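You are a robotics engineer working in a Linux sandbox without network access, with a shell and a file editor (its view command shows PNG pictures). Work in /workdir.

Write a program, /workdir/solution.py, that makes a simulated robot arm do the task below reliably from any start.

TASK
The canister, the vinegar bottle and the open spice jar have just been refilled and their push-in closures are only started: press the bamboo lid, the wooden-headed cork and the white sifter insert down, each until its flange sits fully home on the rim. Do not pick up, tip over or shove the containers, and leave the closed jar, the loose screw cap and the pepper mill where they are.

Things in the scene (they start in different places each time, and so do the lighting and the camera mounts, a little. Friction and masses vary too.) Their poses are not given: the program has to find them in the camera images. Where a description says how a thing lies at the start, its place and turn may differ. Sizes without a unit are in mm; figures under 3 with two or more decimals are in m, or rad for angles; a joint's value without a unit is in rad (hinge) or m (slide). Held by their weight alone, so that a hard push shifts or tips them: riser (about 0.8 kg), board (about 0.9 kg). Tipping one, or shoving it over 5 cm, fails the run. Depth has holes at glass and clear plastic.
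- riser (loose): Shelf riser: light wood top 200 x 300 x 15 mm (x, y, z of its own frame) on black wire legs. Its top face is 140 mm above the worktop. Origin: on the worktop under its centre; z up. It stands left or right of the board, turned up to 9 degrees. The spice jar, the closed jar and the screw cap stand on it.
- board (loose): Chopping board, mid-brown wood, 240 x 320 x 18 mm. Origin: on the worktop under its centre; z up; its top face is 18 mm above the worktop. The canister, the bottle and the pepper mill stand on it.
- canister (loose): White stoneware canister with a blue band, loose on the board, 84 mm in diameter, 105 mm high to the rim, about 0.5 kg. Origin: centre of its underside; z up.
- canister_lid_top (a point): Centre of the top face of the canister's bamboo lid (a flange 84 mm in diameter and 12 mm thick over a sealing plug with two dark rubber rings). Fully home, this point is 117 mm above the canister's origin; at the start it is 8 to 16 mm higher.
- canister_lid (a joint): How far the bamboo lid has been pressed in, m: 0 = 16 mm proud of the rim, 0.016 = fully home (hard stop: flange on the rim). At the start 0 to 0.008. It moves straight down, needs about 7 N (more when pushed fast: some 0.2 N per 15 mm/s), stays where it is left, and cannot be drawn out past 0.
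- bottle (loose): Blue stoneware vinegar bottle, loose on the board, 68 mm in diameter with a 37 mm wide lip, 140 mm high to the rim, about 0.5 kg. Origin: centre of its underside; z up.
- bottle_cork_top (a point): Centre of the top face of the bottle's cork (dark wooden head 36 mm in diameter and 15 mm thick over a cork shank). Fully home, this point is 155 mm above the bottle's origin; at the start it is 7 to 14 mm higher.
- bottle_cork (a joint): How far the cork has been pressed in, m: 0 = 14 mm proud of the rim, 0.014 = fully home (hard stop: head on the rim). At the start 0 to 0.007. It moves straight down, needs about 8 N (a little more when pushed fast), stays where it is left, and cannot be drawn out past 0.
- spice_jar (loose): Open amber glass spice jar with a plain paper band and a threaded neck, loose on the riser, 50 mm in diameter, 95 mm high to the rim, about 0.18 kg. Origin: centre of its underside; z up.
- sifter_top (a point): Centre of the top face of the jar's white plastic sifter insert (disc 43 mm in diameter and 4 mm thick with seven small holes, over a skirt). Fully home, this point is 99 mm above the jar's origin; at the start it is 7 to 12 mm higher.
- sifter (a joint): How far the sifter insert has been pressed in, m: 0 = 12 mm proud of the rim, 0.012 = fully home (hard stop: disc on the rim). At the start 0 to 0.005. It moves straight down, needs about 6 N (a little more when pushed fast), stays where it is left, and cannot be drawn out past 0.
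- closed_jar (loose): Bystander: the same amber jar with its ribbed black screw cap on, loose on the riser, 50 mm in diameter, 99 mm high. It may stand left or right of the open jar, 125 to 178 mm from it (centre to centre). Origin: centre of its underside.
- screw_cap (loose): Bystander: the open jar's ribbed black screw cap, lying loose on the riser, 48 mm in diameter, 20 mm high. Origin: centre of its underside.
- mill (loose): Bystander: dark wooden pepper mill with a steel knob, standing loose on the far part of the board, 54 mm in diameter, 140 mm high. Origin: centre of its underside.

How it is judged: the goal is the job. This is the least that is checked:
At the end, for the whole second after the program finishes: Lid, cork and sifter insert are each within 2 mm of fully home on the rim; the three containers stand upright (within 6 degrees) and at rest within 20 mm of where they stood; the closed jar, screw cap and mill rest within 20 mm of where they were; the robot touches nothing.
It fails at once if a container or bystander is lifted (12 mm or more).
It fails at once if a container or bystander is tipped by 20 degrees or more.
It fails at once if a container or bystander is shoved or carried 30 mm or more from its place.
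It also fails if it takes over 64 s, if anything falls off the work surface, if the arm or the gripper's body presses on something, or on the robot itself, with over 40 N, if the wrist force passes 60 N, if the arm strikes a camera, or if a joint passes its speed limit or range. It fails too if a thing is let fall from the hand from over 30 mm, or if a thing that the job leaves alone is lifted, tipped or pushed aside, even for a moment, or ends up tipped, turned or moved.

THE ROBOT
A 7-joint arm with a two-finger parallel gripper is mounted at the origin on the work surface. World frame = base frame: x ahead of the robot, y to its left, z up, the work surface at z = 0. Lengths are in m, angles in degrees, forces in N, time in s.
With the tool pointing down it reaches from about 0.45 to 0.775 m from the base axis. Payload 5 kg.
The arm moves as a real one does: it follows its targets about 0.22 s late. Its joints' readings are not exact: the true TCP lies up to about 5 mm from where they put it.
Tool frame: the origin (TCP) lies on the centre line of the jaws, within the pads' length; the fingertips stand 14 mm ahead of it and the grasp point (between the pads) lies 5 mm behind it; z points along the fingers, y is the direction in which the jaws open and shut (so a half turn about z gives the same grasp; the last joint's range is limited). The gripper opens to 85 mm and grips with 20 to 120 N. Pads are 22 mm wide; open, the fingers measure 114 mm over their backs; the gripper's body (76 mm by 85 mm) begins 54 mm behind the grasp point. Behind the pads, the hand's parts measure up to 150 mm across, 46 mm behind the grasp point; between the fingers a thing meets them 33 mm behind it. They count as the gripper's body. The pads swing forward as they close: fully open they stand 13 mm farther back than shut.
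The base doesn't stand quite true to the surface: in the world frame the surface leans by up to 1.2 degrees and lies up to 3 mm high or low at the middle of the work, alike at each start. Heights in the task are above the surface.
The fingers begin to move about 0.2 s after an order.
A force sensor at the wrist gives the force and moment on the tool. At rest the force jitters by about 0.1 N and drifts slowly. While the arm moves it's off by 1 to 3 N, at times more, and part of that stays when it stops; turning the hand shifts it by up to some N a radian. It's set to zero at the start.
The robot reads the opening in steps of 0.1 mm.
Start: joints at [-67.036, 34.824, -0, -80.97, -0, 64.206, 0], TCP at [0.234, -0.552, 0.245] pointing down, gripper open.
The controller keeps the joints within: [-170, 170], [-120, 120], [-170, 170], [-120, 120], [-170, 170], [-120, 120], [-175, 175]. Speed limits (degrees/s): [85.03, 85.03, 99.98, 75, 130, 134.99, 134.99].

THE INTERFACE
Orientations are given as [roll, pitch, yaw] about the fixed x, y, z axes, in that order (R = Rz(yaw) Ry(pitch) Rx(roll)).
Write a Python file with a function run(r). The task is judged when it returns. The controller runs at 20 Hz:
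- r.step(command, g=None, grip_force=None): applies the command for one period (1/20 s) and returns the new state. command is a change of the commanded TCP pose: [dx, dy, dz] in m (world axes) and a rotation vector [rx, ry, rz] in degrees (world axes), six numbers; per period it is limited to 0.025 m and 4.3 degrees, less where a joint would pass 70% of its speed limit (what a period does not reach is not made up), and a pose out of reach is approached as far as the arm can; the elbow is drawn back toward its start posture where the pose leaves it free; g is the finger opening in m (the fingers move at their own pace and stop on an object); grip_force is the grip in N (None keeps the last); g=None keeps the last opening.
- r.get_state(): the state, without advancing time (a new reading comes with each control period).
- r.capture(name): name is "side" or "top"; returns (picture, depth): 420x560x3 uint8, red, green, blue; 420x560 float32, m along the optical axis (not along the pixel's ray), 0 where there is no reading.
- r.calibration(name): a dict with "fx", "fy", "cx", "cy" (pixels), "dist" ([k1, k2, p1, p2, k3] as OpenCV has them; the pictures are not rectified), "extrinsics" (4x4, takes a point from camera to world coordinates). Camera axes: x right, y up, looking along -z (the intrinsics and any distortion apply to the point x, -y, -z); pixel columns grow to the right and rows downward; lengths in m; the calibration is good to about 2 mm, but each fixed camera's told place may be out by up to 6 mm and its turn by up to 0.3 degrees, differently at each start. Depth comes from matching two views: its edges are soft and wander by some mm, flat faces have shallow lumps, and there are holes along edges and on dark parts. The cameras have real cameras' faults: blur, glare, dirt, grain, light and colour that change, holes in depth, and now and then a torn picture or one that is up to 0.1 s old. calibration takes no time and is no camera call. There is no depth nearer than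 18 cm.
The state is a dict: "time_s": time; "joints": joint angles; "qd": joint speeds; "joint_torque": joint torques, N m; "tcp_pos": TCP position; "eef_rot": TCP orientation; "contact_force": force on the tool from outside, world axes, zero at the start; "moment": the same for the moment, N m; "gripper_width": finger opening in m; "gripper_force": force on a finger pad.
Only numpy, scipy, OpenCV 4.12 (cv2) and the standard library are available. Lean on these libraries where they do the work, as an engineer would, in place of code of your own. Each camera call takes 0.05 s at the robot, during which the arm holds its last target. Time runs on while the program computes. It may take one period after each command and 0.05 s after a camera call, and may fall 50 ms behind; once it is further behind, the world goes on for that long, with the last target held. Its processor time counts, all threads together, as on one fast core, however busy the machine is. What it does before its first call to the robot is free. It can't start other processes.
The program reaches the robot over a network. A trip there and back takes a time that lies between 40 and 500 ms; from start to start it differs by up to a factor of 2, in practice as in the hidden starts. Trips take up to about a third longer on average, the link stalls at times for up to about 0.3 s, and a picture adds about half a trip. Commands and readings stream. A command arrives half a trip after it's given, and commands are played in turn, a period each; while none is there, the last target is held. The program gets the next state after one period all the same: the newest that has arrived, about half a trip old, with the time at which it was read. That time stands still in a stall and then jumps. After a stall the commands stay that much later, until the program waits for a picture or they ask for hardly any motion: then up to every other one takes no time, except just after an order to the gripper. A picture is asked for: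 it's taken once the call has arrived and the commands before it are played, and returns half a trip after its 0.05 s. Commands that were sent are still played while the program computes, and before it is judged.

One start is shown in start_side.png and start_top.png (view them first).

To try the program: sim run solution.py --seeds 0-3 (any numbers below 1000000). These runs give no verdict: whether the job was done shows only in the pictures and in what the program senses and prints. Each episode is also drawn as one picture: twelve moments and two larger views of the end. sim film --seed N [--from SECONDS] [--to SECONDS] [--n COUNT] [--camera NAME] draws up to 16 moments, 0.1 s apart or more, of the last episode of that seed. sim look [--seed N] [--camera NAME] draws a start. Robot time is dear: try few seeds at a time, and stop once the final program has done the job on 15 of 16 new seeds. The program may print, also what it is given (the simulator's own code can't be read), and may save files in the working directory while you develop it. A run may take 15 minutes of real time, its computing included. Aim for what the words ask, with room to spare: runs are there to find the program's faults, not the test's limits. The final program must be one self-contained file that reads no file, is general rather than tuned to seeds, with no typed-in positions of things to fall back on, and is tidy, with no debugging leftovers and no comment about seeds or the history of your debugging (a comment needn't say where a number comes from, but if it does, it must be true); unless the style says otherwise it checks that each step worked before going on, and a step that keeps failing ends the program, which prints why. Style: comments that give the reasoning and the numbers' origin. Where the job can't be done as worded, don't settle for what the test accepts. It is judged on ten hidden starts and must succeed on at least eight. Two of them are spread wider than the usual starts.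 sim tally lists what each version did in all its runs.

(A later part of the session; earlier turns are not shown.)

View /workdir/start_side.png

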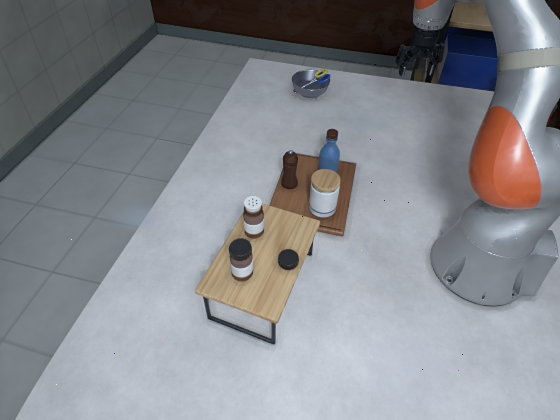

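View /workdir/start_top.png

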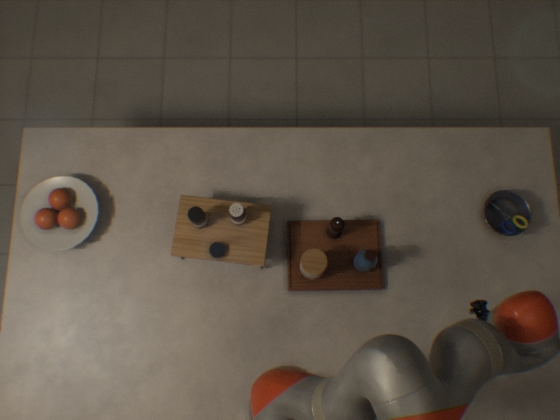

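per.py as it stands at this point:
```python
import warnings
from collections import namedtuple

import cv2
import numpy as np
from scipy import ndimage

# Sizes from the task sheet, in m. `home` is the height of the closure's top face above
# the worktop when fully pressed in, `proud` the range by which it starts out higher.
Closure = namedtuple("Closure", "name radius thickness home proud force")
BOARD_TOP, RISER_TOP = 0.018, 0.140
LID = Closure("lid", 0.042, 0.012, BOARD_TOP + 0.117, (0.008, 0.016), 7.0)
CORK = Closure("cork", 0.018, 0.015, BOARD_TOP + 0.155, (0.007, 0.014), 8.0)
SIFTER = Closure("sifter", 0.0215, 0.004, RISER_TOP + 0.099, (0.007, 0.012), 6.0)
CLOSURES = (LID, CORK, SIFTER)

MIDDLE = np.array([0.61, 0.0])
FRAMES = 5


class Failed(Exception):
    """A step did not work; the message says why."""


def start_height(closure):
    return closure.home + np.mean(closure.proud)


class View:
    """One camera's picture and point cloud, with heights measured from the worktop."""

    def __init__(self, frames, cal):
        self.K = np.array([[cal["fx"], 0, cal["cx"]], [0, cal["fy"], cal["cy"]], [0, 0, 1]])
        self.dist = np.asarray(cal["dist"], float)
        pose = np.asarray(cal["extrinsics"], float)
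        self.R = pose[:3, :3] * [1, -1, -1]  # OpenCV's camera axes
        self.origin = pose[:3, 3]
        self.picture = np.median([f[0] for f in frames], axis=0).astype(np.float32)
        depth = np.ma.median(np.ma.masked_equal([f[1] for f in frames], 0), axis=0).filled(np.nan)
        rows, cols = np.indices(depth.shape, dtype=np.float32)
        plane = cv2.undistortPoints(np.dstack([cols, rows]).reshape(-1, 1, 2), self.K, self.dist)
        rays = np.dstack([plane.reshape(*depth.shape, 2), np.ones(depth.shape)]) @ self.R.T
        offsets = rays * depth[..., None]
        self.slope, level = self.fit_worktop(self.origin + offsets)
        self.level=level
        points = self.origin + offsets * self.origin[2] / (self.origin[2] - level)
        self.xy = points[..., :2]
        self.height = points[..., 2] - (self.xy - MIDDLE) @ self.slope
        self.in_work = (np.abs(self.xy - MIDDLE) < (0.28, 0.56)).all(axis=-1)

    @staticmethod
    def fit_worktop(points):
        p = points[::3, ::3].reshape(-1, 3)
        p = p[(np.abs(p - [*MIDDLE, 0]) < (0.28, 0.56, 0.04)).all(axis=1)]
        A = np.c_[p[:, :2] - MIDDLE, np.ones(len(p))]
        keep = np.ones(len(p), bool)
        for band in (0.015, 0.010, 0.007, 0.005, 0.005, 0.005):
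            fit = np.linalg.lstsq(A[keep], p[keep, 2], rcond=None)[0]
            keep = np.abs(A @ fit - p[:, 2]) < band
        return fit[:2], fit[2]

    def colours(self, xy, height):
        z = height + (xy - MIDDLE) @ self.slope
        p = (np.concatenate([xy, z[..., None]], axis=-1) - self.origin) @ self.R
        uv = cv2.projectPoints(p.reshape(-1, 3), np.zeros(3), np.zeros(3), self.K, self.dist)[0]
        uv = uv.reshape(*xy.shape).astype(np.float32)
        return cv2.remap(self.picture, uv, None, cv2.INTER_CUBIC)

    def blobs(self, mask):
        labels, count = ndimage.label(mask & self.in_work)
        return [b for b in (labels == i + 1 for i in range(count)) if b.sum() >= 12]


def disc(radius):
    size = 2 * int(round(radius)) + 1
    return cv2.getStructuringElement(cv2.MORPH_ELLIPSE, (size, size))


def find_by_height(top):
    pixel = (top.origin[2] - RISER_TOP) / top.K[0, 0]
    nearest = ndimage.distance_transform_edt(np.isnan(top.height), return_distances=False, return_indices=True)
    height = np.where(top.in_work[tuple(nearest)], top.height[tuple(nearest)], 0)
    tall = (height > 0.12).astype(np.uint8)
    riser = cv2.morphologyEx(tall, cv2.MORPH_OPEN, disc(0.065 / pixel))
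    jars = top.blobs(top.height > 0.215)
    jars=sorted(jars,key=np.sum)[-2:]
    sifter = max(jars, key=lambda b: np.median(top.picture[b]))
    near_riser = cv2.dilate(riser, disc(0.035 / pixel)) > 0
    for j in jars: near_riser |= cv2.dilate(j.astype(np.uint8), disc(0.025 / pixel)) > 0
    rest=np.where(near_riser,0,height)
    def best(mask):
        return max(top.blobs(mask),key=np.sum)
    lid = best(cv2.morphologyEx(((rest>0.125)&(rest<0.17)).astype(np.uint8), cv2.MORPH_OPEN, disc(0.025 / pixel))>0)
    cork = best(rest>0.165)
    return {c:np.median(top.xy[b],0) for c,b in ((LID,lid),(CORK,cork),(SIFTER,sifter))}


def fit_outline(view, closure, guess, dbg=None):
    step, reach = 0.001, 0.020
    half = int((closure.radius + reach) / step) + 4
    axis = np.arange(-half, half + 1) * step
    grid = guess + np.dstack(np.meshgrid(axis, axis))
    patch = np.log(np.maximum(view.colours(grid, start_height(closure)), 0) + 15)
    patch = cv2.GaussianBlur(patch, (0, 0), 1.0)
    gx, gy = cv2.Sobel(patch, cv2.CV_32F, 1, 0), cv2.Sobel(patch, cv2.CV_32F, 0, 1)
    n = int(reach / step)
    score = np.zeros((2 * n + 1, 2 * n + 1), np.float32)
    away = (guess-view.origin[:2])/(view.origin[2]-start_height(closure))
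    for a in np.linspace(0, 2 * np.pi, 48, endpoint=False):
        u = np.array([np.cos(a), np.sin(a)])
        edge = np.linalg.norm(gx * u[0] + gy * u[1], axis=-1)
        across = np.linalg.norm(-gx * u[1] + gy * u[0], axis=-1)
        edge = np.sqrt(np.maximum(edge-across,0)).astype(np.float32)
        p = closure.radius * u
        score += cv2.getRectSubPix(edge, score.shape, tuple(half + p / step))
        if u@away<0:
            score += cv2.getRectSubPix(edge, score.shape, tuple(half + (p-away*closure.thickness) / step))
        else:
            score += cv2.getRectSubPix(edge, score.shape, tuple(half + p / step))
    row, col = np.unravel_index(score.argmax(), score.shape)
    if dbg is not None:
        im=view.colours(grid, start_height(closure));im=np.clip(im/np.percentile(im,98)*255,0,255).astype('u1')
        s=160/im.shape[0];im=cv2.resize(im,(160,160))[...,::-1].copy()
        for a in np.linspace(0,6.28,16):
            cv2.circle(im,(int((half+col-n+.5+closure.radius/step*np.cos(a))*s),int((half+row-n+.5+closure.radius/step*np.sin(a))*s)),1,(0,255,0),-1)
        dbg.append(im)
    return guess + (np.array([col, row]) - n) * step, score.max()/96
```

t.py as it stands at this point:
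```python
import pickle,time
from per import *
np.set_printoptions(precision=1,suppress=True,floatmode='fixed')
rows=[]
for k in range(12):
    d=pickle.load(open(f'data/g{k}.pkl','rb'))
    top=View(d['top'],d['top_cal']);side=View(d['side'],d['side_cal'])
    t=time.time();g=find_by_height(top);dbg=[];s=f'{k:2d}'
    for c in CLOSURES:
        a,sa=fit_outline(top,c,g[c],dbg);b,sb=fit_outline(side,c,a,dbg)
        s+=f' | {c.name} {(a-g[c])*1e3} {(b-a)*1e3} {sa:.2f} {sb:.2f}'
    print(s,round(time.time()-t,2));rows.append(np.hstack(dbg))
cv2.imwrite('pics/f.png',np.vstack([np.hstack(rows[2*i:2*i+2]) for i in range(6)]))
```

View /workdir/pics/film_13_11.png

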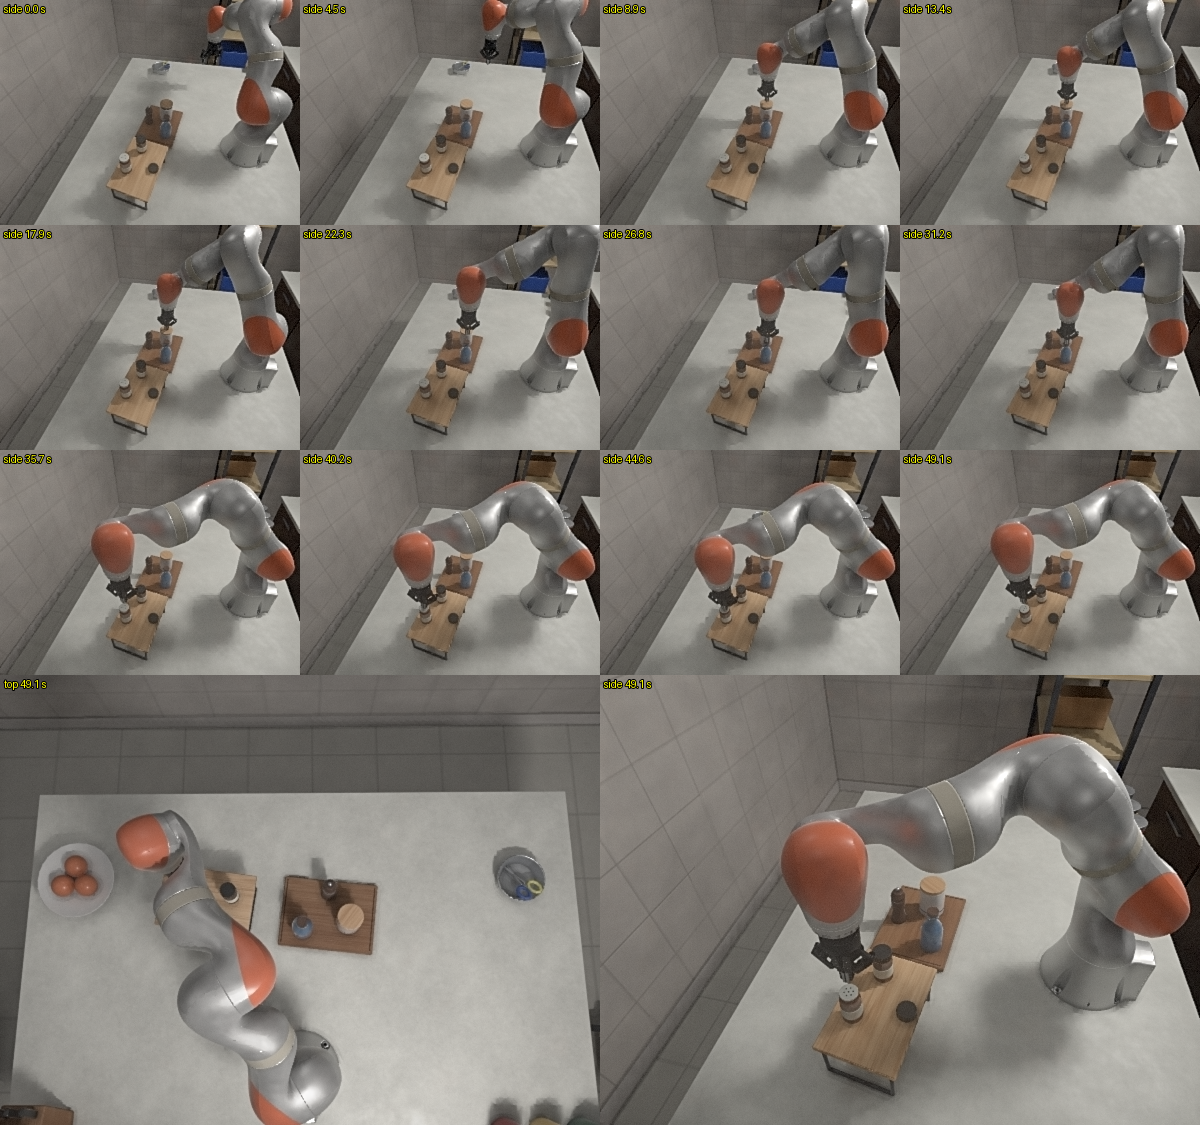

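```bash
cd /workdir; cat > solution.py <<'E'
"""Press the bamboo lid, the cork and the sifter insert fully home.

1. Look: the top camera's depth tells the closures apart by height and size; their round
   outlines are then fitted in both colour pictures.
2. Press each one straight down with the shut fingertips. The cameras give heights no better
   than about 10 mm, so "home" is felt: the force stays level while the closure slides and
   rises steeply when the flange meets the rim.
3. Withdraw, and look again to see that the containers stand where they stood.

Lengths are in m, forces in N, times in s.
"""
from collections import namedtuple

import cv2
import numpy as np
from scipy import ndimage
from scipy.spatial.transform import Rotation

# ---- From the task sheet. `home`: height of the closure's top above the worktop when fully
# in; `proud`: how much higher it may start; `force`: what it needs to slide.
Closure = namedtuple("Closure", "name radius thickness home proud force")
BOARD_TOP, RISER_TOP = 0.018, 0.140
LID = Closure("lid", 0.042, 0.012, BOARD_TOP + 0.117, (0.008, 0.016), 7.0)
CORK = Closure("cork", 0.018, 0.015, BOARD_TOP + 0.155, (0.007, 0.014), 8.0)
SIFTER = Closure("sifter", 0.0215, 0.004, RISER_TOP + 0.099, (0.007, 0.012), 6.0)
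CLOSURES = (LID, CORK, SIFTER)
FINGERTIP = 0.014     # the shut fingertips stand this far ahead of the TCP
PERIOD = 0.05
TIME_LIMIT = 64.0
HEIGHT_DOUBT = 0.008  # 5 mm in the TCP's reading plus 3 mm in the worktop's level

# ---- Looking
MIDDLE = np.array([0.61, 0.0])      # midway through the arm's reach of 0.45 to 0.775
WORK_AREA = np.array([0.28, 0.56])  # half sizes of the area searched around MIDDLE
FRAMES = 5            # depth holes and grain change from frame to frame; a median removes them
CAMERA_DOUBT = 0.026  # two mounts, each out by 6 mm plus 0.3 degrees over 1.2 to 1.6 m

# ---- Moving
# Pointing down, jaws along x. Board and riser stand side by side along y, so the hand shows
# its narrow side to the tall jars.
HAND = Rotation.from_euler("xyz", [180, 0, -90], degrees=True)
TRAVEL_Z = SIFTER.home + SIFTER.proud[1] + FINGERTIP + 0.04  # 40 mm over the tallest thing
TRAVEL_SPEED = 0.20   # mean; the peak is pi/2 times that, 40 degrees/s about the base at 0.45 m
LIFT_SPEED = 0.12

# ---- Pressing. In a trial press the arm trailed its target by 0.32 s (link included), and
# against the stiffest rim the force rose by 18 N per mm commanded. So CREEP overshoots by about
# 12 N, and if the link stalls MAX_LEAD holds that to 27 N, well inside the 60 N wrist limit.
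SLIDE = 0.005         # m/s, while the rim cannot yet be near
CREEP = 0.002         # m/s, within HEIGHT_DOUBT of home
MAX_LEAD = 0.0015     # how far the target may run below the last reading while creeping
SEAT_EXTRA = 8.0      # force over the sliding force that means "on the rim"; the sensor errs by 3
SEAT_TIME = 0.5       # it must last this long, so that a blip does not count
SIDE_LIMIT = 12.0     # the trial press gave up to 9 N sideways, at 35 N down
PRESS_TIME = 15.0     # a press takes about half of this


class Failed(Exception):
    """A step did not work; the message says why."""


class View:
    """One camera's picture and point cloud, with heights measured from the worktop."""

    def __init__(self, frames, cal):
        self.K = np.array([[cal["fx"], 0, cal["cx"]], [0, cal["fy"], cal["cy"]], [0, 0, 1]])
        self.dist = np.asarray(cal["dist"], float)
        pose = np.asarray(cal["extrinsics"], float)
        self.R = pose[:3, :3] * [1, -1, -1]  # to OpenCV's camera axes
        self.origin = pose[:3, 3]
        self.picture = np.median([f[0] for f in frames], axis=0).astype(np.float32)
        depth = np.ma.median(np.ma.masked_equal([f[1] for f in frames], 0), axis=0).filled(np.nan)

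        rows, cols = np.indices(depth.shape, dtype=np.float32)
        rays = cv2.undistortPoints(np.dstack([cols, rows]).reshape(-1, 1, 2), self.K, self.dist)
        rays = np.dstack([rays.reshape(*depth.shape, 2), np.ones(depth.shape)]) @ self.R.T
        offsets = rays * depth[..., None]
        self.slope, level = self.fit_worktop(self.origin + offsets)
        # The worktop is known to lie within 3 mm of z = 0, better than depth measures it.
        points = self.origin + offsets * self.origin[2] / (self.origin[2] - level)
        self.xy = points[..., :2]
        self.height = points[..., 2] - (self.xy - MIDDLE) @ self.slope
        self.height[~(np.abs(self.xy - MIDDLE) < WORK_AREA).all(axis=-1)] = 0
        self.height[np.isnan(depth)] = np.nan

    @staticmethod
    def fit_worktop(points):
        """Slope and level at MIDDLE of the worktop; a narrowing band sheds the 18 mm board."""
        p = points[::3, ::3].reshape(-1, 3)
        p = p[(np.abs(p - [*MIDDLE, 0]) < [*WORK_AREA, 0.04]).all(axis=1)]
        A = np.c_[p[:, :2] - MIDDLE, np.ones(len(p))]
        keep = np.ones(len(p), bool)
        for band in (0.015, 0.010, 0.007, 0.005, 0.005, 0.005):
            if keep.sum() < 500:
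                raise Failed("too little of the worktop is seen in depth")
            fit = np.linalg.lstsq(A[keep], p[keep, 2], rcond=None)[0]
            keep = np.abs(A @ fit - p[:, 2]) < band
        return fit[:2], fit[2]

    def colours(self, xy, height):
        """The picture sampled at a grid of places `height` above the worktop."""
        p = (np.dstack([xy, height + (xy - MIDDLE) @ self.slope]) - self.origin) @ self.R
        uv = cv2.projectPoints(p.reshape(-1, 3), np.zeros(3), np.zeros(3), self.K, self.dist)[0]
        return cv2.remap(self.picture, uv.reshape(xy.shape).astype(np.float32), None,
                         cv2.INTER_CUBIC)


def largest_blobs(mask, count, what):
    labels, n = ndimage.label(mask)
    sizes = np.bincount(labels.ravel(), minlength=n + 1)[1:]
    chosen = [i + 1 for i in np.argsort(-sizes)[:count] if sizes[i] >= 10]
    if len(chosen) < count:
        raise Failed(f"cannot find {what} in the top camera's depth")
    return [labels == i for i in chosen]


def find_by_height(top):
    """Rough place of each closure. Shape is used rather than colour, which the light changes."""
    pixel = (top.origin[2] - RISER_TOP) / top.K[0, 0]

    def morph(mask, operation, radius):
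        size = 2 * round(radius / pixel) + 1
        disc = cv2.getStructuringElement(cv2.MORPH_ELLIPSE, (size, size))
        return cv2.morphologyEx(mask.astype(np.uint8), operation, disc) > 0

    nearest = ndimage.distance_transform_edt(np.isnan(top.height), return_distances=False,
                                             return_indices=True)
    height = top.height[tuple(nearest)]  # holes filled

    # Only the two jars reach above 0.215; the sifter is white, the other one's cap black.
    jars = largest_blobs(top.height > 0.215, 2, "the two jars")
    sifter = max(jars, key=lambda blob: np.median(top.picture[blob]))
    # The riser is the only raised thing that a disc 130 mm across fits into. It is grown to
    # get back its corners and soft edges, and blanked together with the jars.
    riser = morph(height > RISER_TOP - 0.02, cv2.MORPH_OPEN, 0.065)
    blank = morph(riser, cv2.MORPH_DILATE, 0.035) | morph(jars[0] | jars[1], cv2.MORPH_DILATE, 0.025)
    height = np.where(blank, 0, height)
    # Of what is left, only the cork is taller than the mill (0.158), and only the lid is
    # 60 mm wide at the lid's height.
    cork, = largest_blobs(height > 0.163, 1, "the cork")
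    wide = morph((height > LID.home - 0.01) & (height < 0.17), cv2.MORPH_OPEN, 0.030)
    lid, = largest_blobs(wide, 1, "the lid")

    places = {c: np.nanmedian(top.xy[b], axis=0) for c, b in zip(CLOSURES, (lid, cork, sifter))}
    if not np.linalg.norm(places[LID] - places[CORK]) > 0.06:  # their bodies' radii add up to 0.076
        raise Failed("the lid and the cork were not told apart")
    return places


def fit_outline(view, closure, height, guess, reach):
    """Centre, within `reach` of `guess`, at which the closure's outline best meets colour edges.

    The picture is redrawn on a 1 mm grid at the closure's height, where its top is a circle.
    """
    step, n = 0.001, round(reach / 0.001)
    half = n + round((closure.radius + 2 * closure.thickness) / step)
    axis = np.arange(-half, half + 1) * step
    patch = view.colours(guess + np.dstack(np.meshgrid(axis, axis)), height)
    # The logarithm makes edges count alike in dim and bright light; 15 levels damp the grain.
    patch = cv2.GaussianBlur(np.log(np.maximum(patch, 0) + 15), (0, 0), 1.0)
    gx, gy = cv2.Sobel(patch, cv2.CV_32F, 1, 0), cv2.Sobel(patch, cv2.CV_32F, 0, 1)
    # On the side facing the camera the flange's lower edge shows too, shifted by this much.
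    lower_edge = (view.origin[:2] - guess) / (view.origin[2] - height) * closure.thickness

    score = np.zeros((2 * n + 1, 2 * n + 1), np.float32)
    for angle in np.linspace(0, 2 * np.pi, 48, endpoint=False):
        cos, sin = float(np.cos(angle)), float(np.sin(angle))
        radial = np.linalg.norm(gx * cos + gy * sin, axis=-1)
        tangential = np.linalg.norm(gy * cos - gx * sin, axis=-1)
        # The root lets a whole faint outline beat a piece of a strong edge.
        edge = np.sqrt(np.maximum(radial - tangential, 0))
        rim = closure.radius * np.array([cos, sin])
        for point in (rim, rim + lower_edge if rim @ lower_edge > 0 else rim):
            score += cv2.getRectSubPix(edge, score.shape, tuple(half + point / step))
    row, col = np.unravel_index(score.argmax(), score.shape)
    return guess + (np.array([col, row]) - n) * step


def take_view(r, name):
    return View([r.capture(name) for _ in range(FRAMES)], r.calibration(name))


def locate(top, side):
    """Each closure's centre as the top camera and as the side camera has it."""
    seen = {}
    for closure, rough in find_by_height(top).items():
        height = closure.home + np.mean(closure.proud)
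        from_top = fit_outline(top, closure, height, rough, 0.012)
        seen[closure] = (from_top, fit_outline(side, closure, height, from_top, CAMERA_DOUBT))
    # The mounts' errors shift all three closures nearly alike. A single fit that breaks ranks
    # has caught a wrong edge and is replaced by the common shift.
    shift = np.median([b - a for a, b in seen.values()], axis=0)
    odd = [c for c, (a, b) in seen.items() if np.linalg.norm(b - a - shift) > 0.010]
    if len(odd) > 1:
        raise Failed("the two cameras disagree about the closures' places")
    for closure in odd:
        seen[closure] = (seen[closure][0], seen[closure][0] + shift)
    return seen


def survey(r):
    """The closures' places in both cameras and the worktop's slope, in up to three looks."""
    for _ in range(3):
        try:
            top, side = take_view(r, "top"), take_view(r, "side")
            return locate(top, side), (top.slope + side.slope) / 2
        except Failed as why:
            print(f"look failed: {why}")
    raise Failed("the closures could not be found")


class Arm:
    """Keeps track of the commanded pose, since the controller takes only changes of it."""

    def __init__(self, r):
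        self.r = r
        self.state = r.get_state()
        self.adopt_measured_pose()

    time = property(lambda self: self.state["time_s"])
    position = property(lambda self: np.array(self.state["tcp_pos"]))
    force = property(lambda self: np.array(self.state["contact_force"]))
    rotation = property(lambda self: Rotation.from_euler("xyz", self.state["eef_rot"], degrees=True))

    def adopt_measured_pose(self):
        self.target, self.target_rotation = self.position, self.rotation

    def step(self, shift=(0, 0, 0), turn=(0, 0, 0)):
        """One period. The fingers are kept firmly shut, so that they act as one stiff tip."""
        self.state = self.r.step([*shift, *turn], g=0.0, grip_force=60)
        self.target = self.target + shift

    def settle(self):
        """Wait until the arm is at its target (True) or has had ample time to get there."""
        until = self.time + 1.5
        while self.time < until:
            if np.linalg.norm(self.position - self.target) < 0.0007:
                return True
            self.step()
        return False

    def move(self, goal, speed):
        """Straight move with a smooth start and stop, turning to HAND on the way."""
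        for _ in range(3):
            shift = goal - self.target
            turn = (HAND * self.target_rotation.inv()).as_rotvec(degrees=True)
            duration = max(np.linalg.norm(shift) / speed, np.linalg.norm(turn) / 35, 0.5)
            phase = np.linspace(0, np.pi, round(duration / PERIOD) + 1)
            for share in np.diff((1 - np.cos(phase)) / 2):
                self.step(shift * share, turn * share)
            self.target_rotation = HAND
            if self.settle():
                return
            # The controller drops what would pass a joint's speed limit; make up the rest.
            self.adopt_measured_pose()
        raise Failed(f"the arm does not reach {np.round(goal, 3)}")

    def rise(self):
        self.move(np.array([*self.target[:2], TRAVEL_Z]), LIFT_SPEED)


def push_to_stop(arm, closure, home_z, touches):
    """Go down until something firm stops the tip; return the TCP's height there.

    The height at which the tip first met resistance is appended to `touches`.
    """
    at_rest = []
    for _ in range(6):  # part of the sensor's error from the last move stays: zero it anew
        arm.step()
        at_rest.append(arm.force)
    zero = np.median(at_rest, axis=0)

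    until = min(arm.time + PRESS_TIME, TIME_LIMIT - 3)
    free_z, touched, seated_since = arm.position[2], False, None
    while arm.time < until:
        force, z = arm.force - zero, arm.position[2]
        if np.linalg.norm(force[:2]) > SIDE_LIMIT:
            raise Failed("the fingertips were pushed sideways")
        if z < home_z - HEIGHT_DOUBT - 0.002:
            raise Failed("no stop was met where the rim should be")
        if not touched and force[2] > closure.force / 2:
            touched = True
            touches.append(free_z)
        free_z = z

        if force[2] > closure.force + SEAT_EXTRA:
            seated_since = seated_since or arm.time
            if arm.time - seated_since >= SEAT_TIME:
                return z, force[2]
            advance = 0.0
        else:
            seated_since = None
            if arm.target[2] > home_z + HEIGHT_DOUBT:
                advance = SLIDE * PERIOD
            else:
                advance = np.clip(MAX_LEAD - (z - arm.target[2]), 0, CREEP * PERIOD)
        arm.step((0, 0, -advance))
    raise Failed("time ran out before a stop was met")


def press(arm, closure, from_top, from_side, slope):
    """Press one closure home and check that it was the rim that stopped it."""
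    touches = []
    # The mounts err independently, so the mean is the best aim; failing that, trust one camera.
    for aim in ((from_top + from_side) / 2, from_side, from_top):
        if arm.time > TIME_LIMIT - 12:
            raise Failed(f"no time is left to press the {closure.name}")
        home_z = closure.home + (aim - MIDDLE) @ slope + FINGERTIP
        arm.move(np.array([*aim, TRAVEL_Z]), TRAVEL_SPEED)
        arm.move(np.array([*aim, home_z + closure.proud[1] + HEIGHT_DOUBT]), LIFT_SPEED)
        try:
            stop_z, force = push_to_stop(arm, closure, home_z, touches)
            stroke = max(touches) - stop_z
            if stop_z > home_z + HEIGHT_DOUBT or stroke < closure.proud[0] - 0.002:
                raise Failed(f"it stopped early, after {stroke * 1e3:.1f} mm")
            print(f"{closure.name}: home after {stroke * 1e3:.1f} mm, held at {force:.0f} N, "
                  f"{(stop_z - home_z) * 1e3:+.1f} mm from the expected height")
            return
        except Failed as why:
            print(f"{closure.name}: {why}")
        finally:
            arm.rise()
    raise Failed(f"the {closure.name} could not be pressed home")


def check_containers(top, seen):
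    """Each closure must still be at its place and, within what depth can tell, its height."""
    for closure, (before, _) in seen.items():
        now = fit_outline(top, closure, closure.home, before, 0.020)
        moved = np.linalg.norm(now - before)
        heights = top.height[np.linalg.norm(top.xy - before, axis=-1) < closure.radius]
        if moved > 0.015 or not (heights > closure.home - 0.03).any():
            raise Failed(f"the {closure.name} is no longer seen where it stood")
        print(f"{closure.name}: seen {moved * 1e3:.0f} mm from where it stood")


def run(r):
    arm = Arm(r)
    lookout = np.array([*arm.position[:2], TRAVEL_Z])  # here the arm hides nothing
    try:
        arm.step()  # the fingers shut while the cameras look
        seen, slope = survey(r)
        arm.rise()
        if arm.state["gripper_width"] > 0.003:
            raise Failed("the fingers did not shut")
        # The arm starts on the right: take the closures from right to left.
        for closure in sorted(seen, key=lambda c: seen[c][0][1]):
            press(arm, closure, *seen[closure], slope)
        if arm.time < TIME_LIMIT - 12:
            arm.move(lookout, TRAVEL_SPEED)
            check_containers(take_view(r, "top"), seen)
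        else:
            print("no time is left for a last look at the containers")
        print("all three closures are home")
    except Failed as why:
        print(f"stopped: {why}")
E
cat > t.py <<'E'
import pickle,time,glob
from solution import *
np.set_printoptions(precision=1,suppress=True,floatmode='fixed')
for k in range(12):
    d=pickle.load(open(f'data/g{k}.pkl','rb'))
    t=time.process_time();top=View(d['top'],d['top_cal']);side=View(d['side'],d['side_cal'])
    g=find_by_height(top);S=locate(top,side)
    print(k,*[f'| {c.name} {(a-g[c])*1e3} {(b-a)*1e3}' for c,(a,b) in S.items()],round(time.process_time()-t,2))
E
python3 t.py
# development wrapper: same program, plus saved pictures and a side view at each press
cat > mkdev.sh <<'E'
(cat solution.py; cat <<'X'

import pickle, os
_run, _push, _take = run, push_to_stop, take_view
REC={'views':[],'press':[]}
def take_view(r,name):
    fr=[r.capture(name) for _ in range(FRAMES)];REC['views'].append((name,fr,r.calibration(name)))
    return View(fr,r.calibration(name))
def push_to_stop(arm,c,h,t):
    out=_push(arm,c,h,t);REC['press'].append((c.name,arm.position,arm.r.capture('side')[0]));return out
def run(r):
    _run(r);take_view(r,'side')
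    k=0
    while os.path.exists(f'/workdir/data/d{k}.pkl'):k+=1
    pickle.dump(REC,open(f'/workdir/data/d{k}.pkl','wb'))
X
) > dev.py
E
sh mkdev.sh; sim run dev.py --seeds 6-9
```

```text
0 | lid [4.0 3.0] [ 3.0 -6.0] | cork [4.0 2.0] [ 1.0 -2.0] | sifter [0.0 1.0] [ 3.0 -8.0] 0.54
1 | lid [5.0 0.0] [-2.0 12.0] | cork [ 4.0 -3.0] [-1.0 11.0] | sifter [ 2.0 -1.0] [-4.0  7.0] 0.54
2 | lid [5.0 7.0] [3.0 3.0] | cork [ 4.0 -1.0] [ 4.0 11.0] | sifter [1.0 1.0] [ 3.0 11.0] 0.61
seed 6: ran (51.32 s, 0.97 s of it while the program computed)
  peaks (forces smoothed over 0.04 s; joint_speed as a share of its limit): {'wrist_N': 24.37, 'joint_speed': 0.42}
  printed:
    lid: home after 13.3 mm, held at 23 N, -0.1 mm from the expected height
    cork: home after 11.4 mm, held at 21 N, -0.3 mm from the expected height
    sifter: home after 9.0 mm, held at 17 N, -0.3 mm from the expected height
    lid: seen 1 mm from where it stood
    cork: seen 1 mm from where it stood
    sifter: seen 1 mm from where it stood
    all three closures are home
seed 7: stopped at 53.83 s: the program stopped with an error, or used up its computing time (53.83 s, 1.06 s of it while the program computed)
  peaks (forces smoothed over 0.04 s; joint_speed as a share of its limit): {'wrist_N': 23.97, 'joint_speed': 0.41}
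  printed:
    Traceback (most recent call last):
      File "/workdir/dev.py", line 370, in run
        pickle.dump(REC,open(f'/workdir/data/d{k}.pkl','wb'))
        ~~~~~~~~~~~^^^^^^^^^^^^^^^^^^^^^^^^^^^^^^^^^^^^^^^^^^
    OSError: [Errno 27] File too large
    look failed: cannot find the lid in the top camera's depth
    look failed: cannot find the lid in the top camera's depth
    sifter: home after 12.0 mm, held at 17 N, -0.5 mm from the expected height
    cork: home after 13.9 mm, held at 22 N, -0.5 mm from the expected height
    lid: home after 11.4 mm, held at 23 N, -0.2 mm from the expected height
    lid: seen 1 mm from where it stood
    cork: seen 2 mm from where it stood
    sifter: seen 1 mm from where it stood
    all three closures are home
seed 8: ran (51.31 s, 0.91 s of it while the program computed)
  peaks (forces smoothed over 0.04 s; joint_speed as a share of its limit): {'wrist_N': 22.4, 'joint_speed': 0.4}
  printed:
    cork: home after 12.6 mm, held at 21 N, -0.9 mm from the expected height
    lid: home after 16.0 mm, held at 22 N, -0.2 mm from the expected height
    sifter: home after 11.6 mm, held at 17 N, -0.6 mm from the expected height
    lid: seen 2 mm from where it stood
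    cork: seen 1 mm from where it stood
    sifter: seen 0 mm from where it stood
    all three closures are home
seed 9: ran (50.26 s, 0.81 s of it while the program computed)
  peaks (forces smoothed over 0.04 s; joint_speed as a share of its limit): {'wrist_N': 23.39, 'joint_speed': 0.42}
  printed:
    sifter: home after 13.3 mm, held at 17 N, -0.5 mm from the expected height
    lid: home after 15.4 mm, held at 23 N, -0.6 mm from the expected height
    cork: home after 14.6 mm, held at 20 N, -1.0 mm from the expected height
    lid: seen 1 mm from where it stood
    cork: seen 0 mm from where it stood
    sifter: seen 0 mm from where it stood
    all three closures are home
seed 6 drawn, picture: /workdir/pics/film_17_6.png
seed 7 drawn, picture: /workdir/pics/film_17_7.png
seed 8 drawn, picture: /workdir/pics/film_17_8.png
seed 9 drawn, picture: /workdir/pics/film_17_9.png
4 run
Traceback (most recent call last):
  File "/workdir/t.py", line 7, in <module>
    g=find_by_height(top);S=locate(top,side)
  File "/workdir/solution.py", line 142, in find_by_height
    lid, = largest_blobs(wide, 1, "the lid")
           ~~~~~~~~~~~~~^^^^^^^^^^^^^^^^^^^^
  File "/workdir/solution.py", line 113, in largest_blobs
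    raise Failed(f"cannot find {what} in the top camera's depth")
solution.Failed: cannot find the lid in the top camera's depth
```

```bash
cd /workdir; ls -la data | grep ' d[0-9]'; python3 - <<'E'
s=open('solution.py').read()
a=s.index("    # Of what is left");b=s.index("    places = {c")
s=s[:a]+'''    # Of what is left, only the cork is taller than the mill (0.158), and the lid is the widest
    # thing at 0.12, where the bottle has narrowed to its neck.
    cork, = largest_blobs(height > 0.163, 1, "the cork")
    width = ndimage.distance_transform_edt(height > 0.12) * 2 * pixel
    lid, = largest_blobs(width > max(width.max() - 0.02, 0.035), 1, "the lid")

'''+s[b:]
open('solution.py','w').write(s)
E
cat > m.py <<'E'
import pickle,glob,solution as S,numpy as np
from scipy import ndimage
src=open('solution.py').read().replace("    places = {c","""    lab,n=ndimage.label(height>.12);ix=range(1,n+1)
    print('w/h/n',sorted([(int(w*1e3),int(h*1e3),int(m)) for w,h,m in zip(ndimage.maximum(width,lab,ix),ndimage.maximum(height,lab,ix),ndimage.sum(height>.163,lab,ix))])[::-1],lid.sum(),[j.sum().item() for j in jars],end=' ')
    places = {c""")
exec(src)
np.set_printoptions(precision=0,suppress=True)
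D=[]
for k in range(12):
    d=pickle.load(open(f'data/g{k}.pkl','rb'));D.append((k,d['top'],d['top_cal'],d['side'],d['side_cal']))
for f in sorted(glob.glob('data/d*.pkl')):
    try:v=pickle.load(open(f,'rb'))['views']
    except Exception: continue
    D.append((f,*v[0][1:],*v[1][1:]))
for k,a,b,c,d in D:
    top=View(a,b);side=View(c,d);print(k,end=' ')
    s=locate(top,side);print(*[(y-x)*1e3 for x,y in s.values()])
E
python3 m.py; python3 t.py | cut -c1-130
cat > pv.py <<'E'
import pickle,glob,sys,numpy as np,cv2
from solution import *
rows=[]
for f in sys.argv[1:]:
    R=pickle.load(open(f,'rb'));v0=View(*R['views'][1][1:]);v1=View(*R['views'][-1][1:]);row=[]
    for n,p,im in R['press']:
        uv=cv2.projectPoints(((p-[0,0,.014]-v0.origin)@v0.R)[None],np.zeros(3),np.zeros(3),v0.K,v0.dist)[0].ravel()
        for I in (v0.picture,im.astype('f4'),v1.picture):
            c=cv2.getRectSubPix(I,(50,64),tuple(uv));c=np.clip(c/np.percentile(c,98),0,1)**.7*255
            row.append(cv2.resize(np.clip(c,0,255).astype('u1')[...,::-1],None,fx=4,fy=4,interpolation=cv2.INTER_CUBIC))
    rows.append(np.hstack(row))
cv2.imwrite('pics/p.png',np.vstack(rows))
E
python3 pv.py data/d0.pkl data/d2.pkl data/d3.pkl
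```

View /workdir/pics/p.png

```text
-rw-r--r-- 1 agent agent 35048467 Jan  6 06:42 d0.pkl
-rw-r--r-- 1 agent agent 35048467 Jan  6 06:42 d1.pkl
-rw-r--r-- 1 agent agent 35048467 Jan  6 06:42 d2.pkl
-rw-r--r-- 1 agent agent 67108864 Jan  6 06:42 d3.pkl
0 w/h/n [(74, 150, 0), (41, 181, 63), (30, 147, 0)] 55 [139, 131] [ 3. -5.] [ 1. -2.] [ 3. -8.]
1 w/h/n [(74, 152, 0), (47, 185, 78), (25, 145, 0), (6, 120, 0)] 55 [148, 125] [-2. 13.] [-1. 11.] [-4.  7.]
2 w/h/n [(74, 155, 0), (39, 184, 58), (31, 154, 0)] 46 [164, 123] [4. 3.] [ 4. 11.] [ 4. 11.]
3 w/h/n [(67, 154, 0), (39, 188, 70), (31, 148, 0)] 65 [182, 117] [1. 2.] [1. 4.] [3. 3.]
4 w/h/n [(68, 156, 0), (43, 178, 64), (31, 153, 0), (6, 123, 0), (6, 121, 0)] 61 [166, 120] [6. 3.] [2. 3.] [2. 3.]
5 w/h/n [(71, 155, 0), (39, 177, 46), (30, 148, 0), (6, 123, 0), (6, 122, 0), (6, 120, 0), (6, 120, 0)] 56 [172, 137] [1. 4.] [1. 7.] [1. 3.]
6 w/h/n [(73, 157, 0), (44, 191, 79), (34, 150, 0)] 49 [133, 132] [-2.  4.] [-1.  6.] [2. 9.]
7 w/h/n [(68, 150, 0), (39, 185, 61), (30, 149, 0)] 54 [200, 136] [2. 6.] [2. 4.] [2. 6.]
8 w/h/n [(67, 159, 0), (43, 187, 66), (31, 149, 0), (6, 138, 0), (6, 125, 0), (6, 124, 0)] 66 [184, 129] [-1. -6.] [-1. -4.] [-2. -4.]
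9 w/h/n [(74, 154, 0), (43, 184, 68), (31, 155, 0)] 51 [206, 126] [-7.  8.] [-7.  9.] [-6. 14.]
10 w/h/n [(72, 154, 0), (39, 186, 82), (30, 147, 0), (6, 121, 0), (6, 120, 0)] 50 [152, 141] [9. 2.] [8. 5.] [7. 4.]
11 w/h/n [(69, 153, 0), (37, 189, 59), (31, 148, 0), (6, 134, 0)] 60 [168, 106] [16. -1.] [15. -1.] [15.  2.]
data/d0.pkl w/h/n [(73, 158, 0), (43, 194, 77), (35, 150, 0)] 52 [147, 143] [-2.  5.] [-2.  6.] [1. 9.]
data/d1.pkl w/h/n [(74, 156, 0), (39, 185, 60), (30, 153, 0)] 51 [196, 129] [-7.  8.] [-7.  8.] [-5. 15.]
data/d2.pkl w/h/n [(71, 156, 0), (41, 185, 67), (31, 147, 0), (6, 122, 0)] 52 [181, 146] [-1. -7.] [ 0. -4.] [-1. -3.]
0 | lid [4.0 2.0] [ 3.0 -5.0] | cork [4.0 2.0] [ 1.0 -2.0] | sifter [0.0 1.0] [ 3.0 -8.0] 0.58
1 | lid [2.0 0.0] [-2.0 13.0] | cork [ 4.0 -3.0] [-1.0 11.0] | sifter [ 2.0 -1.0] [-4.0  7.0] 0.54
2 | lid [6.0 7.0] [4.0 3.0] | cork [ 4.0 -1.0] [ 4.0 11.0] | sifter [1.0 1.0] [ 4.0 11.0] 0.54
3 | lid [7.0 5.0] [1.0 2.0] | cork [6.0 4.0] [1.0 4.0] | sifter [ 1.0 -5.0] [3.0 3.0] 0.54
4 | lid [ 6.0 -4.0] [6.0 3.0] | cork [ 4.0 -5.0] [2.0 3.0] | sifter [ 3.0 -1.0] [2.0 3.0] 0.54
5 | lid [7.0 1.0] [1.0 4.0] | cork [ 1.0 -1.0] [1.0 7.0] | sifter [1.0 0.0] [1.0 3.0] 0.56
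6 | lid [ 5.0 -1.0] [-2.0  4.0] | cork [3.0 2.0] [-1.0  6.0] | sifter [ 1.0 -1.0] [2.0 9.0] 0.55
7 | lid [3.0 6.0] [2.0 6.0] | cork [3.0 0.0] [2.0 4.0] | sifter [ 0.0 -1.0] [2.0 6.0] 0.54
8 | lid [ 5.0 -5.0] [-1.0 -6.0] | cork [ 3.0 -3.0] [-1.0 -4.0] | sifter [ 3.0 -2.0] [-2.0 -4.0] 0.54
9 | lid [2.0 3.0] [-7.0  8.0] | cork [5.0 5.0] [-7.0  9.0] | sifter [1.0 0.0] [-6.0 14.0] 0.54
10 | lid [ 5.0 -3.0] [9.0 2.0] | cork [-3.0 -3.0] [8.0 5.0] | sifter [1.0 0.0] [7.0 4.0] 0.55
11 | lid [ 5.0 -4.0] [16.0 -1.0] | cork [7.0 2.0] [15.0 -1.0] | sifter [2.0 2.0] [15.0  2.0] 0.54
Traceback (most recent call last):
  File "/workdir/pv.py", line 5, in <module>
    R=pickle.load(open(f,'rb'));v0=View(*R['views'][1][1:]);v1=View(*R['views'][-1][1:]);row=[]
_pickle.UnpicklingError: pickle data was truncated
```

```text
The path /workdir/pics/p.png does not exist. Please provide a valid path.
```

```bash
cd /workdir; rm data/d3.pkl; python3 pv.py data/d0.pkl data/d1.pkl data/d2.pkl
```

View /workdir/pics/p.png

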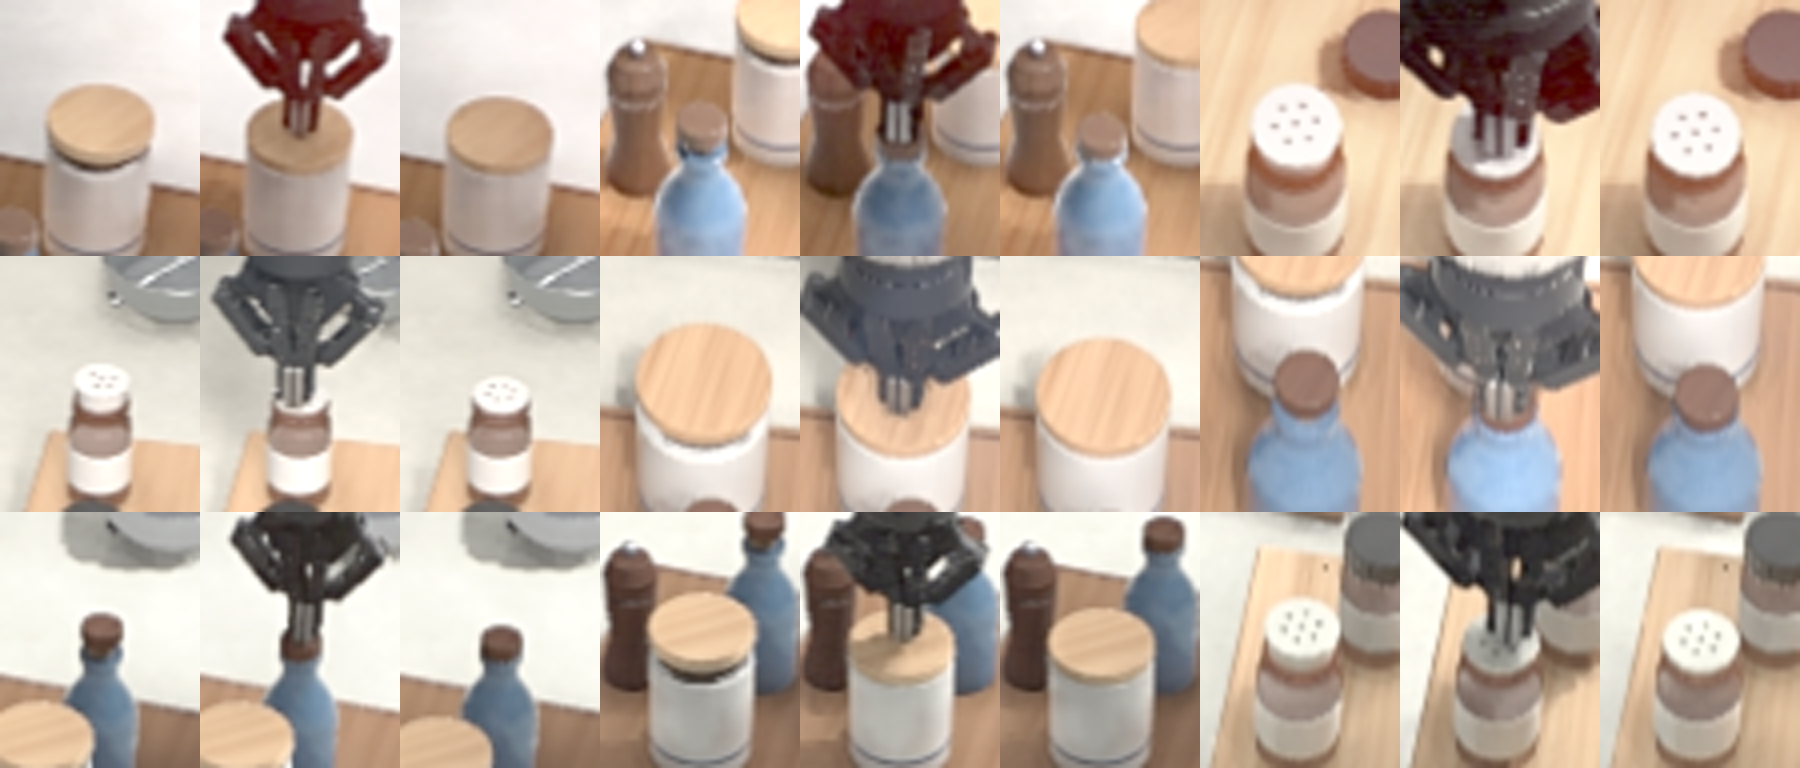

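```bash
cd /workdir; python3 - <<'E'
s=open('solution.py').read()
a=s.index("    # The riser is the only");b=s.index("    height = np.where(blank")
s=s[:a]+'''    # The riser is the only raised thing that a disc 130 mm across fits into. Its rectangle is
    # blanked together with the jars, with 15 mm more for the depth's soft edges.
    core = morph(height > RISER_TOP - 0.02, cv2.MORPH_OPEN, 0.065)
    riser, = largest_blobs(core, 1, "the riser")
    corners = cv2.boxPoints(cv2.minAreaRect(cv2.findNonZero(riser.astype(np.uint8))))
    blank = cv2.fillConvexPoly((jars[0] | jars[1]).astype(np.uint8), np.int32(corners.round()), 1)
    blank = morph(blank, cv2.MORPH_DILATE, 0.015)
'''+s[b:]
s=s.replace("height > 0.163","height > 0.165")
s=s.replace("TRAVEL_SPEED = 0.20   # mean; the peak is pi/2 times that, 40 degrees/s","TRAVEL_SPEED = 0.25   # mean; the peak is pi/2 times that, 50 degrees/s").replace("LIFT_SPEED = 0.12","LIFT_SPEED = 0.16")
s=s.replace('''return the TCP's height there.
''','''return the TCP's height and the force there.
''')
open('solution.py','w').write(s)
E
sed -i 's/height>.163/height>.165/' m.py; python3 m.py && sim run solution.py --seeds 100-107 | grep -v drawn
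```

```text
0 w/h/n [(74, 150, 0), (41, 181, 61), (30, 147, 0)] 55 [139, 131] [ 3. -5.] [ 1. -3.] [ 3. -8.]
1 w/h/n [(74, 152, 0), (47, 185, 69), (25, 145, 0), (6, 120, 0)] 55 [148, 125] [-2. 13.] [ 0. 11.] [-4.  7.]
2 w/h/n [(74, 155, 0), (39, 184, 54), (31, 154, 0)] 46 [164, 123] [4. 3.] [ 4. 11.] [ 4. 11.]
3 w/h/n [(67, 154, 0), (39, 188, 64), (31, 148, 0)] 65 [182, 117] [1. 2.] [1. 5.] [3. 3.]
4 w/h/n [(68, 156, 0), (43, 178, 54), (31, 153, 0), (6, 123, 0), (6, 121, 0)] 61 [166, 120] [6. 3.] [ 1. 11.] [2. 3.]
5 w/h/n [(71, 155, 0), (39, 177, 38), (30, 148, 0), (6, 123, 0), (6, 120, 0)] 56 [172, 137] [1. 4.] [1. 6.] [1. 3.]
6 w/h/n [(73, 157, 0), (44, 191, 76), (34, 150, 0)] 49 [133, 132] [-2.  4.] [-1.  6.] [2. 9.]
7 w/h/n [(68, 150, 0), (39, 185, 55), (30, 149, 0)] 54 [200, 136] [2. 6.] [2. 4.] [2. 6.]
8 w/h/n [(67, 159, 0), (43, 187, 64), (31, 149, 0), (6, 138, 0), (6, 125, 0), (6, 124, 0)] 66 [184, 129] [-1. -6.] [ 0. -3.] [-2. -4.]
9 w/h/n [(74, 154, 0), (43, 184, 60), (31, 155, 0)] 51 [206, 126] [-7.  8.] [-8.  8.] [-6. 14.]
10 w/h/n [(72, 154, 0), (39, 186, 72), (30, 147, 0), (6, 121, 0), (6, 120, 0)] 50 [152, 141] [9. 2.] [7. 6.] [7. 4.]
11 w/h/n [(69, 153, 0), (37, 189, 55), (31, 148, 0)] 60 [168, 106] [16. -1.] [16. -1.] [15.  2.]
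data/d0.pkl w/h/n [(73, 158, 0), (43, 194, 73), (35, 150, 0)] 52 [147, 143] [-2.  5.] [-2.  6.] [1. 9.]
data/d1.pkl w/h/n [(74, 156, 0), (39, 185, 55), (30, 153, 0)] 51 [196, 129] [-7.  8.] [-7.  8.] [-5. 15.]
data/d2.pkl w/h/n [(71, 156, 0), (41, 185, 61), (31, 147, 0), (6, 122, 0)] 52 [181, 146] [-1. -7.] [ 0. -4.] [-1. -3.]
seed 100: ran (47.38 s, 0.78 s of it while the program computed)
  peaks (forces smoothed over 0.04 s; joint_speed as a share of its limit): {'wrist_N': 23.95, 'joint_speed': 0.51}
  printed:
    cork: home after 9.3 mm, held at 21 N, -0.9 mm from the expected height
    lid: home after 16.6 mm, held at 23 N, -0.5 mm from the expected height
    sifter: home after 13.6 mm, held at 17 N, -0.1 mm from the expected height
    lid: seen 1 mm from where it stood
    cork: seen 2 mm from where it stood
    sifter: seen 0 mm from where it stood
    all three closures are home
seed 101: ran (47.53 s, 0.7 s of it while the program computed)
  peaks (forces smoothed over 0.04 s; joint_speed as a share of its limit): {'wrist_N': 25.04, 'joint_speed': 0.6}
  printed:
    sifter: home after 11.3 mm, held at 17 N, -1.2 mm from the expected height
    lid: home after 13.9 mm, held at 24 N, +0.2 mm from the expected height
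    cork: home after 11.8 mm, held at 22 N, +0.2 mm from the expected height
    lid: seen 1 mm from where it stood
    cork: seen 0 mm from where it stood
    sifter: seen 0 mm from where it stood
    all three closures are home
seed 102: ran (47.01 s, 0.61 s of it while the program computed)
  peaks (forces smoothed over 0.04 s; joint_speed as a share of its limit): {'wrist_N': 24.5, 'joint_speed': 0.62}
  printed:
    lid: home after 16.2 mm, held at 24 N, -0.4 mm from the expected height
    cork: home after 13.2 mm, held at 22 N, -0.9 mm from the expected height
    sifter: home after 9.7 mm, held at 17 N, -0.6 mm from the expected height
    lid: seen 1 mm from where it stood
    cork: seen 1 mm from where it stood
    sifter: seen 1 mm from where it stood
    all three closures are home
seed 103: ran (48.84 s, 0.72 s of it while the program computed)
  peaks (forces smoothed over 0.04 s; joint_speed as a share of its limit): {'wrist_N': 24.39, 'joint_speed': 0.47}
  printed:
    sifter: home after 13.2 mm, held at 17 N, +0.3 mm from the expected height
    cork: home after 13.6 mm, held at 21 N, -0.8 mm from the expected height
    lid: home after 11.9 mm, held at 23 N, -0.8 mm from the expected height
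    lid: seen 0 mm from where it stood
    cork: seen 1 mm from where it stood
    sifter: seen 0 mm from where it stood
    all three closures are home
seed 104: ran (48.49 s, 0.72 s of it while the program computed)
  peaks (forces smoothed over 0.04 s; joint_speed as a share of its limit): {'wrist_N': 25.62, 'joint_speed': 0.52}
  printed:
    cork: home after 12.1 mm, held at 22 N, -1.4 mm from the expected height
    lid: home after 11.3 mm, held at 25 N, -1.4 mm from the expected height
    sifter: home after 11.2 mm, held at 17 N, -0.9 mm from the expected height
    lid: seen 0 mm from where it stood
    cork: seen 1 mm from where it stood
    sifter: seen 1 mm from where it stood
    all three closures are home
seed 105: ran (46.2 s, 0.68 s of it while the program computed)
  peaks (forces smoothed over 0.04 s; joint_speed as a share of its limit): {'wrist_N': 24.88, 'joint_speed': 0.46}
  printed:
    lid: home after 11.9 mm, held at 24 N, -0.8 mm from the expected height
    cork: home after 10.7 mm, held at 22 N, -1.0 mm from the expected height
    sifter: home after 12.1 mm, held at 17 N, -0.7 mm from the expected height
    lid: seen 0 mm from where it stood
    cork: seen 1 mm from where it stood
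    sifter: seen 0 mm from where it stood
    all three closures are home
seed 106: ran (46.48 s, 0.71 s of it while the program computed)
  peaks (forces smoothed over 0.04 s; joint_speed as a share of its limit): {'wrist_N': 23.1, 'joint_speed': 0.49}
  printed:
    sifter: home after 9.5 mm, held at 17 N, -0.8 mm from the expected height
    lid: home after 8.8 mm, held at 23 N, +0.3 mm from the expected height
    cork: home after 9.0 mm, held at 20 N, +0.3 mm from the expected height
    lid: seen 1 mm from where it stood
    cork: seen 1 mm from where it stood
    sifter: seen 1 mm from where it stood
    all three closures are home
seed 107: ran (47.45 s, 0.7 s of it while the program computed)
  peaks (forces smoothed over 0.04 s; joint_speed as a share of its limit): {'wrist_N': 22.92, 'joint_speed': 0.48}
  printed:
    cork: home after 11.0 mm, held at 21 N, -1.8 mm from the expected height
    lid: home after 14.1 mm, held at 22 N, -0.9 mm from the expected height
    sifter: home after 9.1 mm, held at 17 N, -0.3 mm from the expected height
    lid: seen 1 mm from where it stood
    cork: seen 1 mm from where it stood
    sifter: seen 0 mm from where it stood
    all three closures are home
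8 run
```

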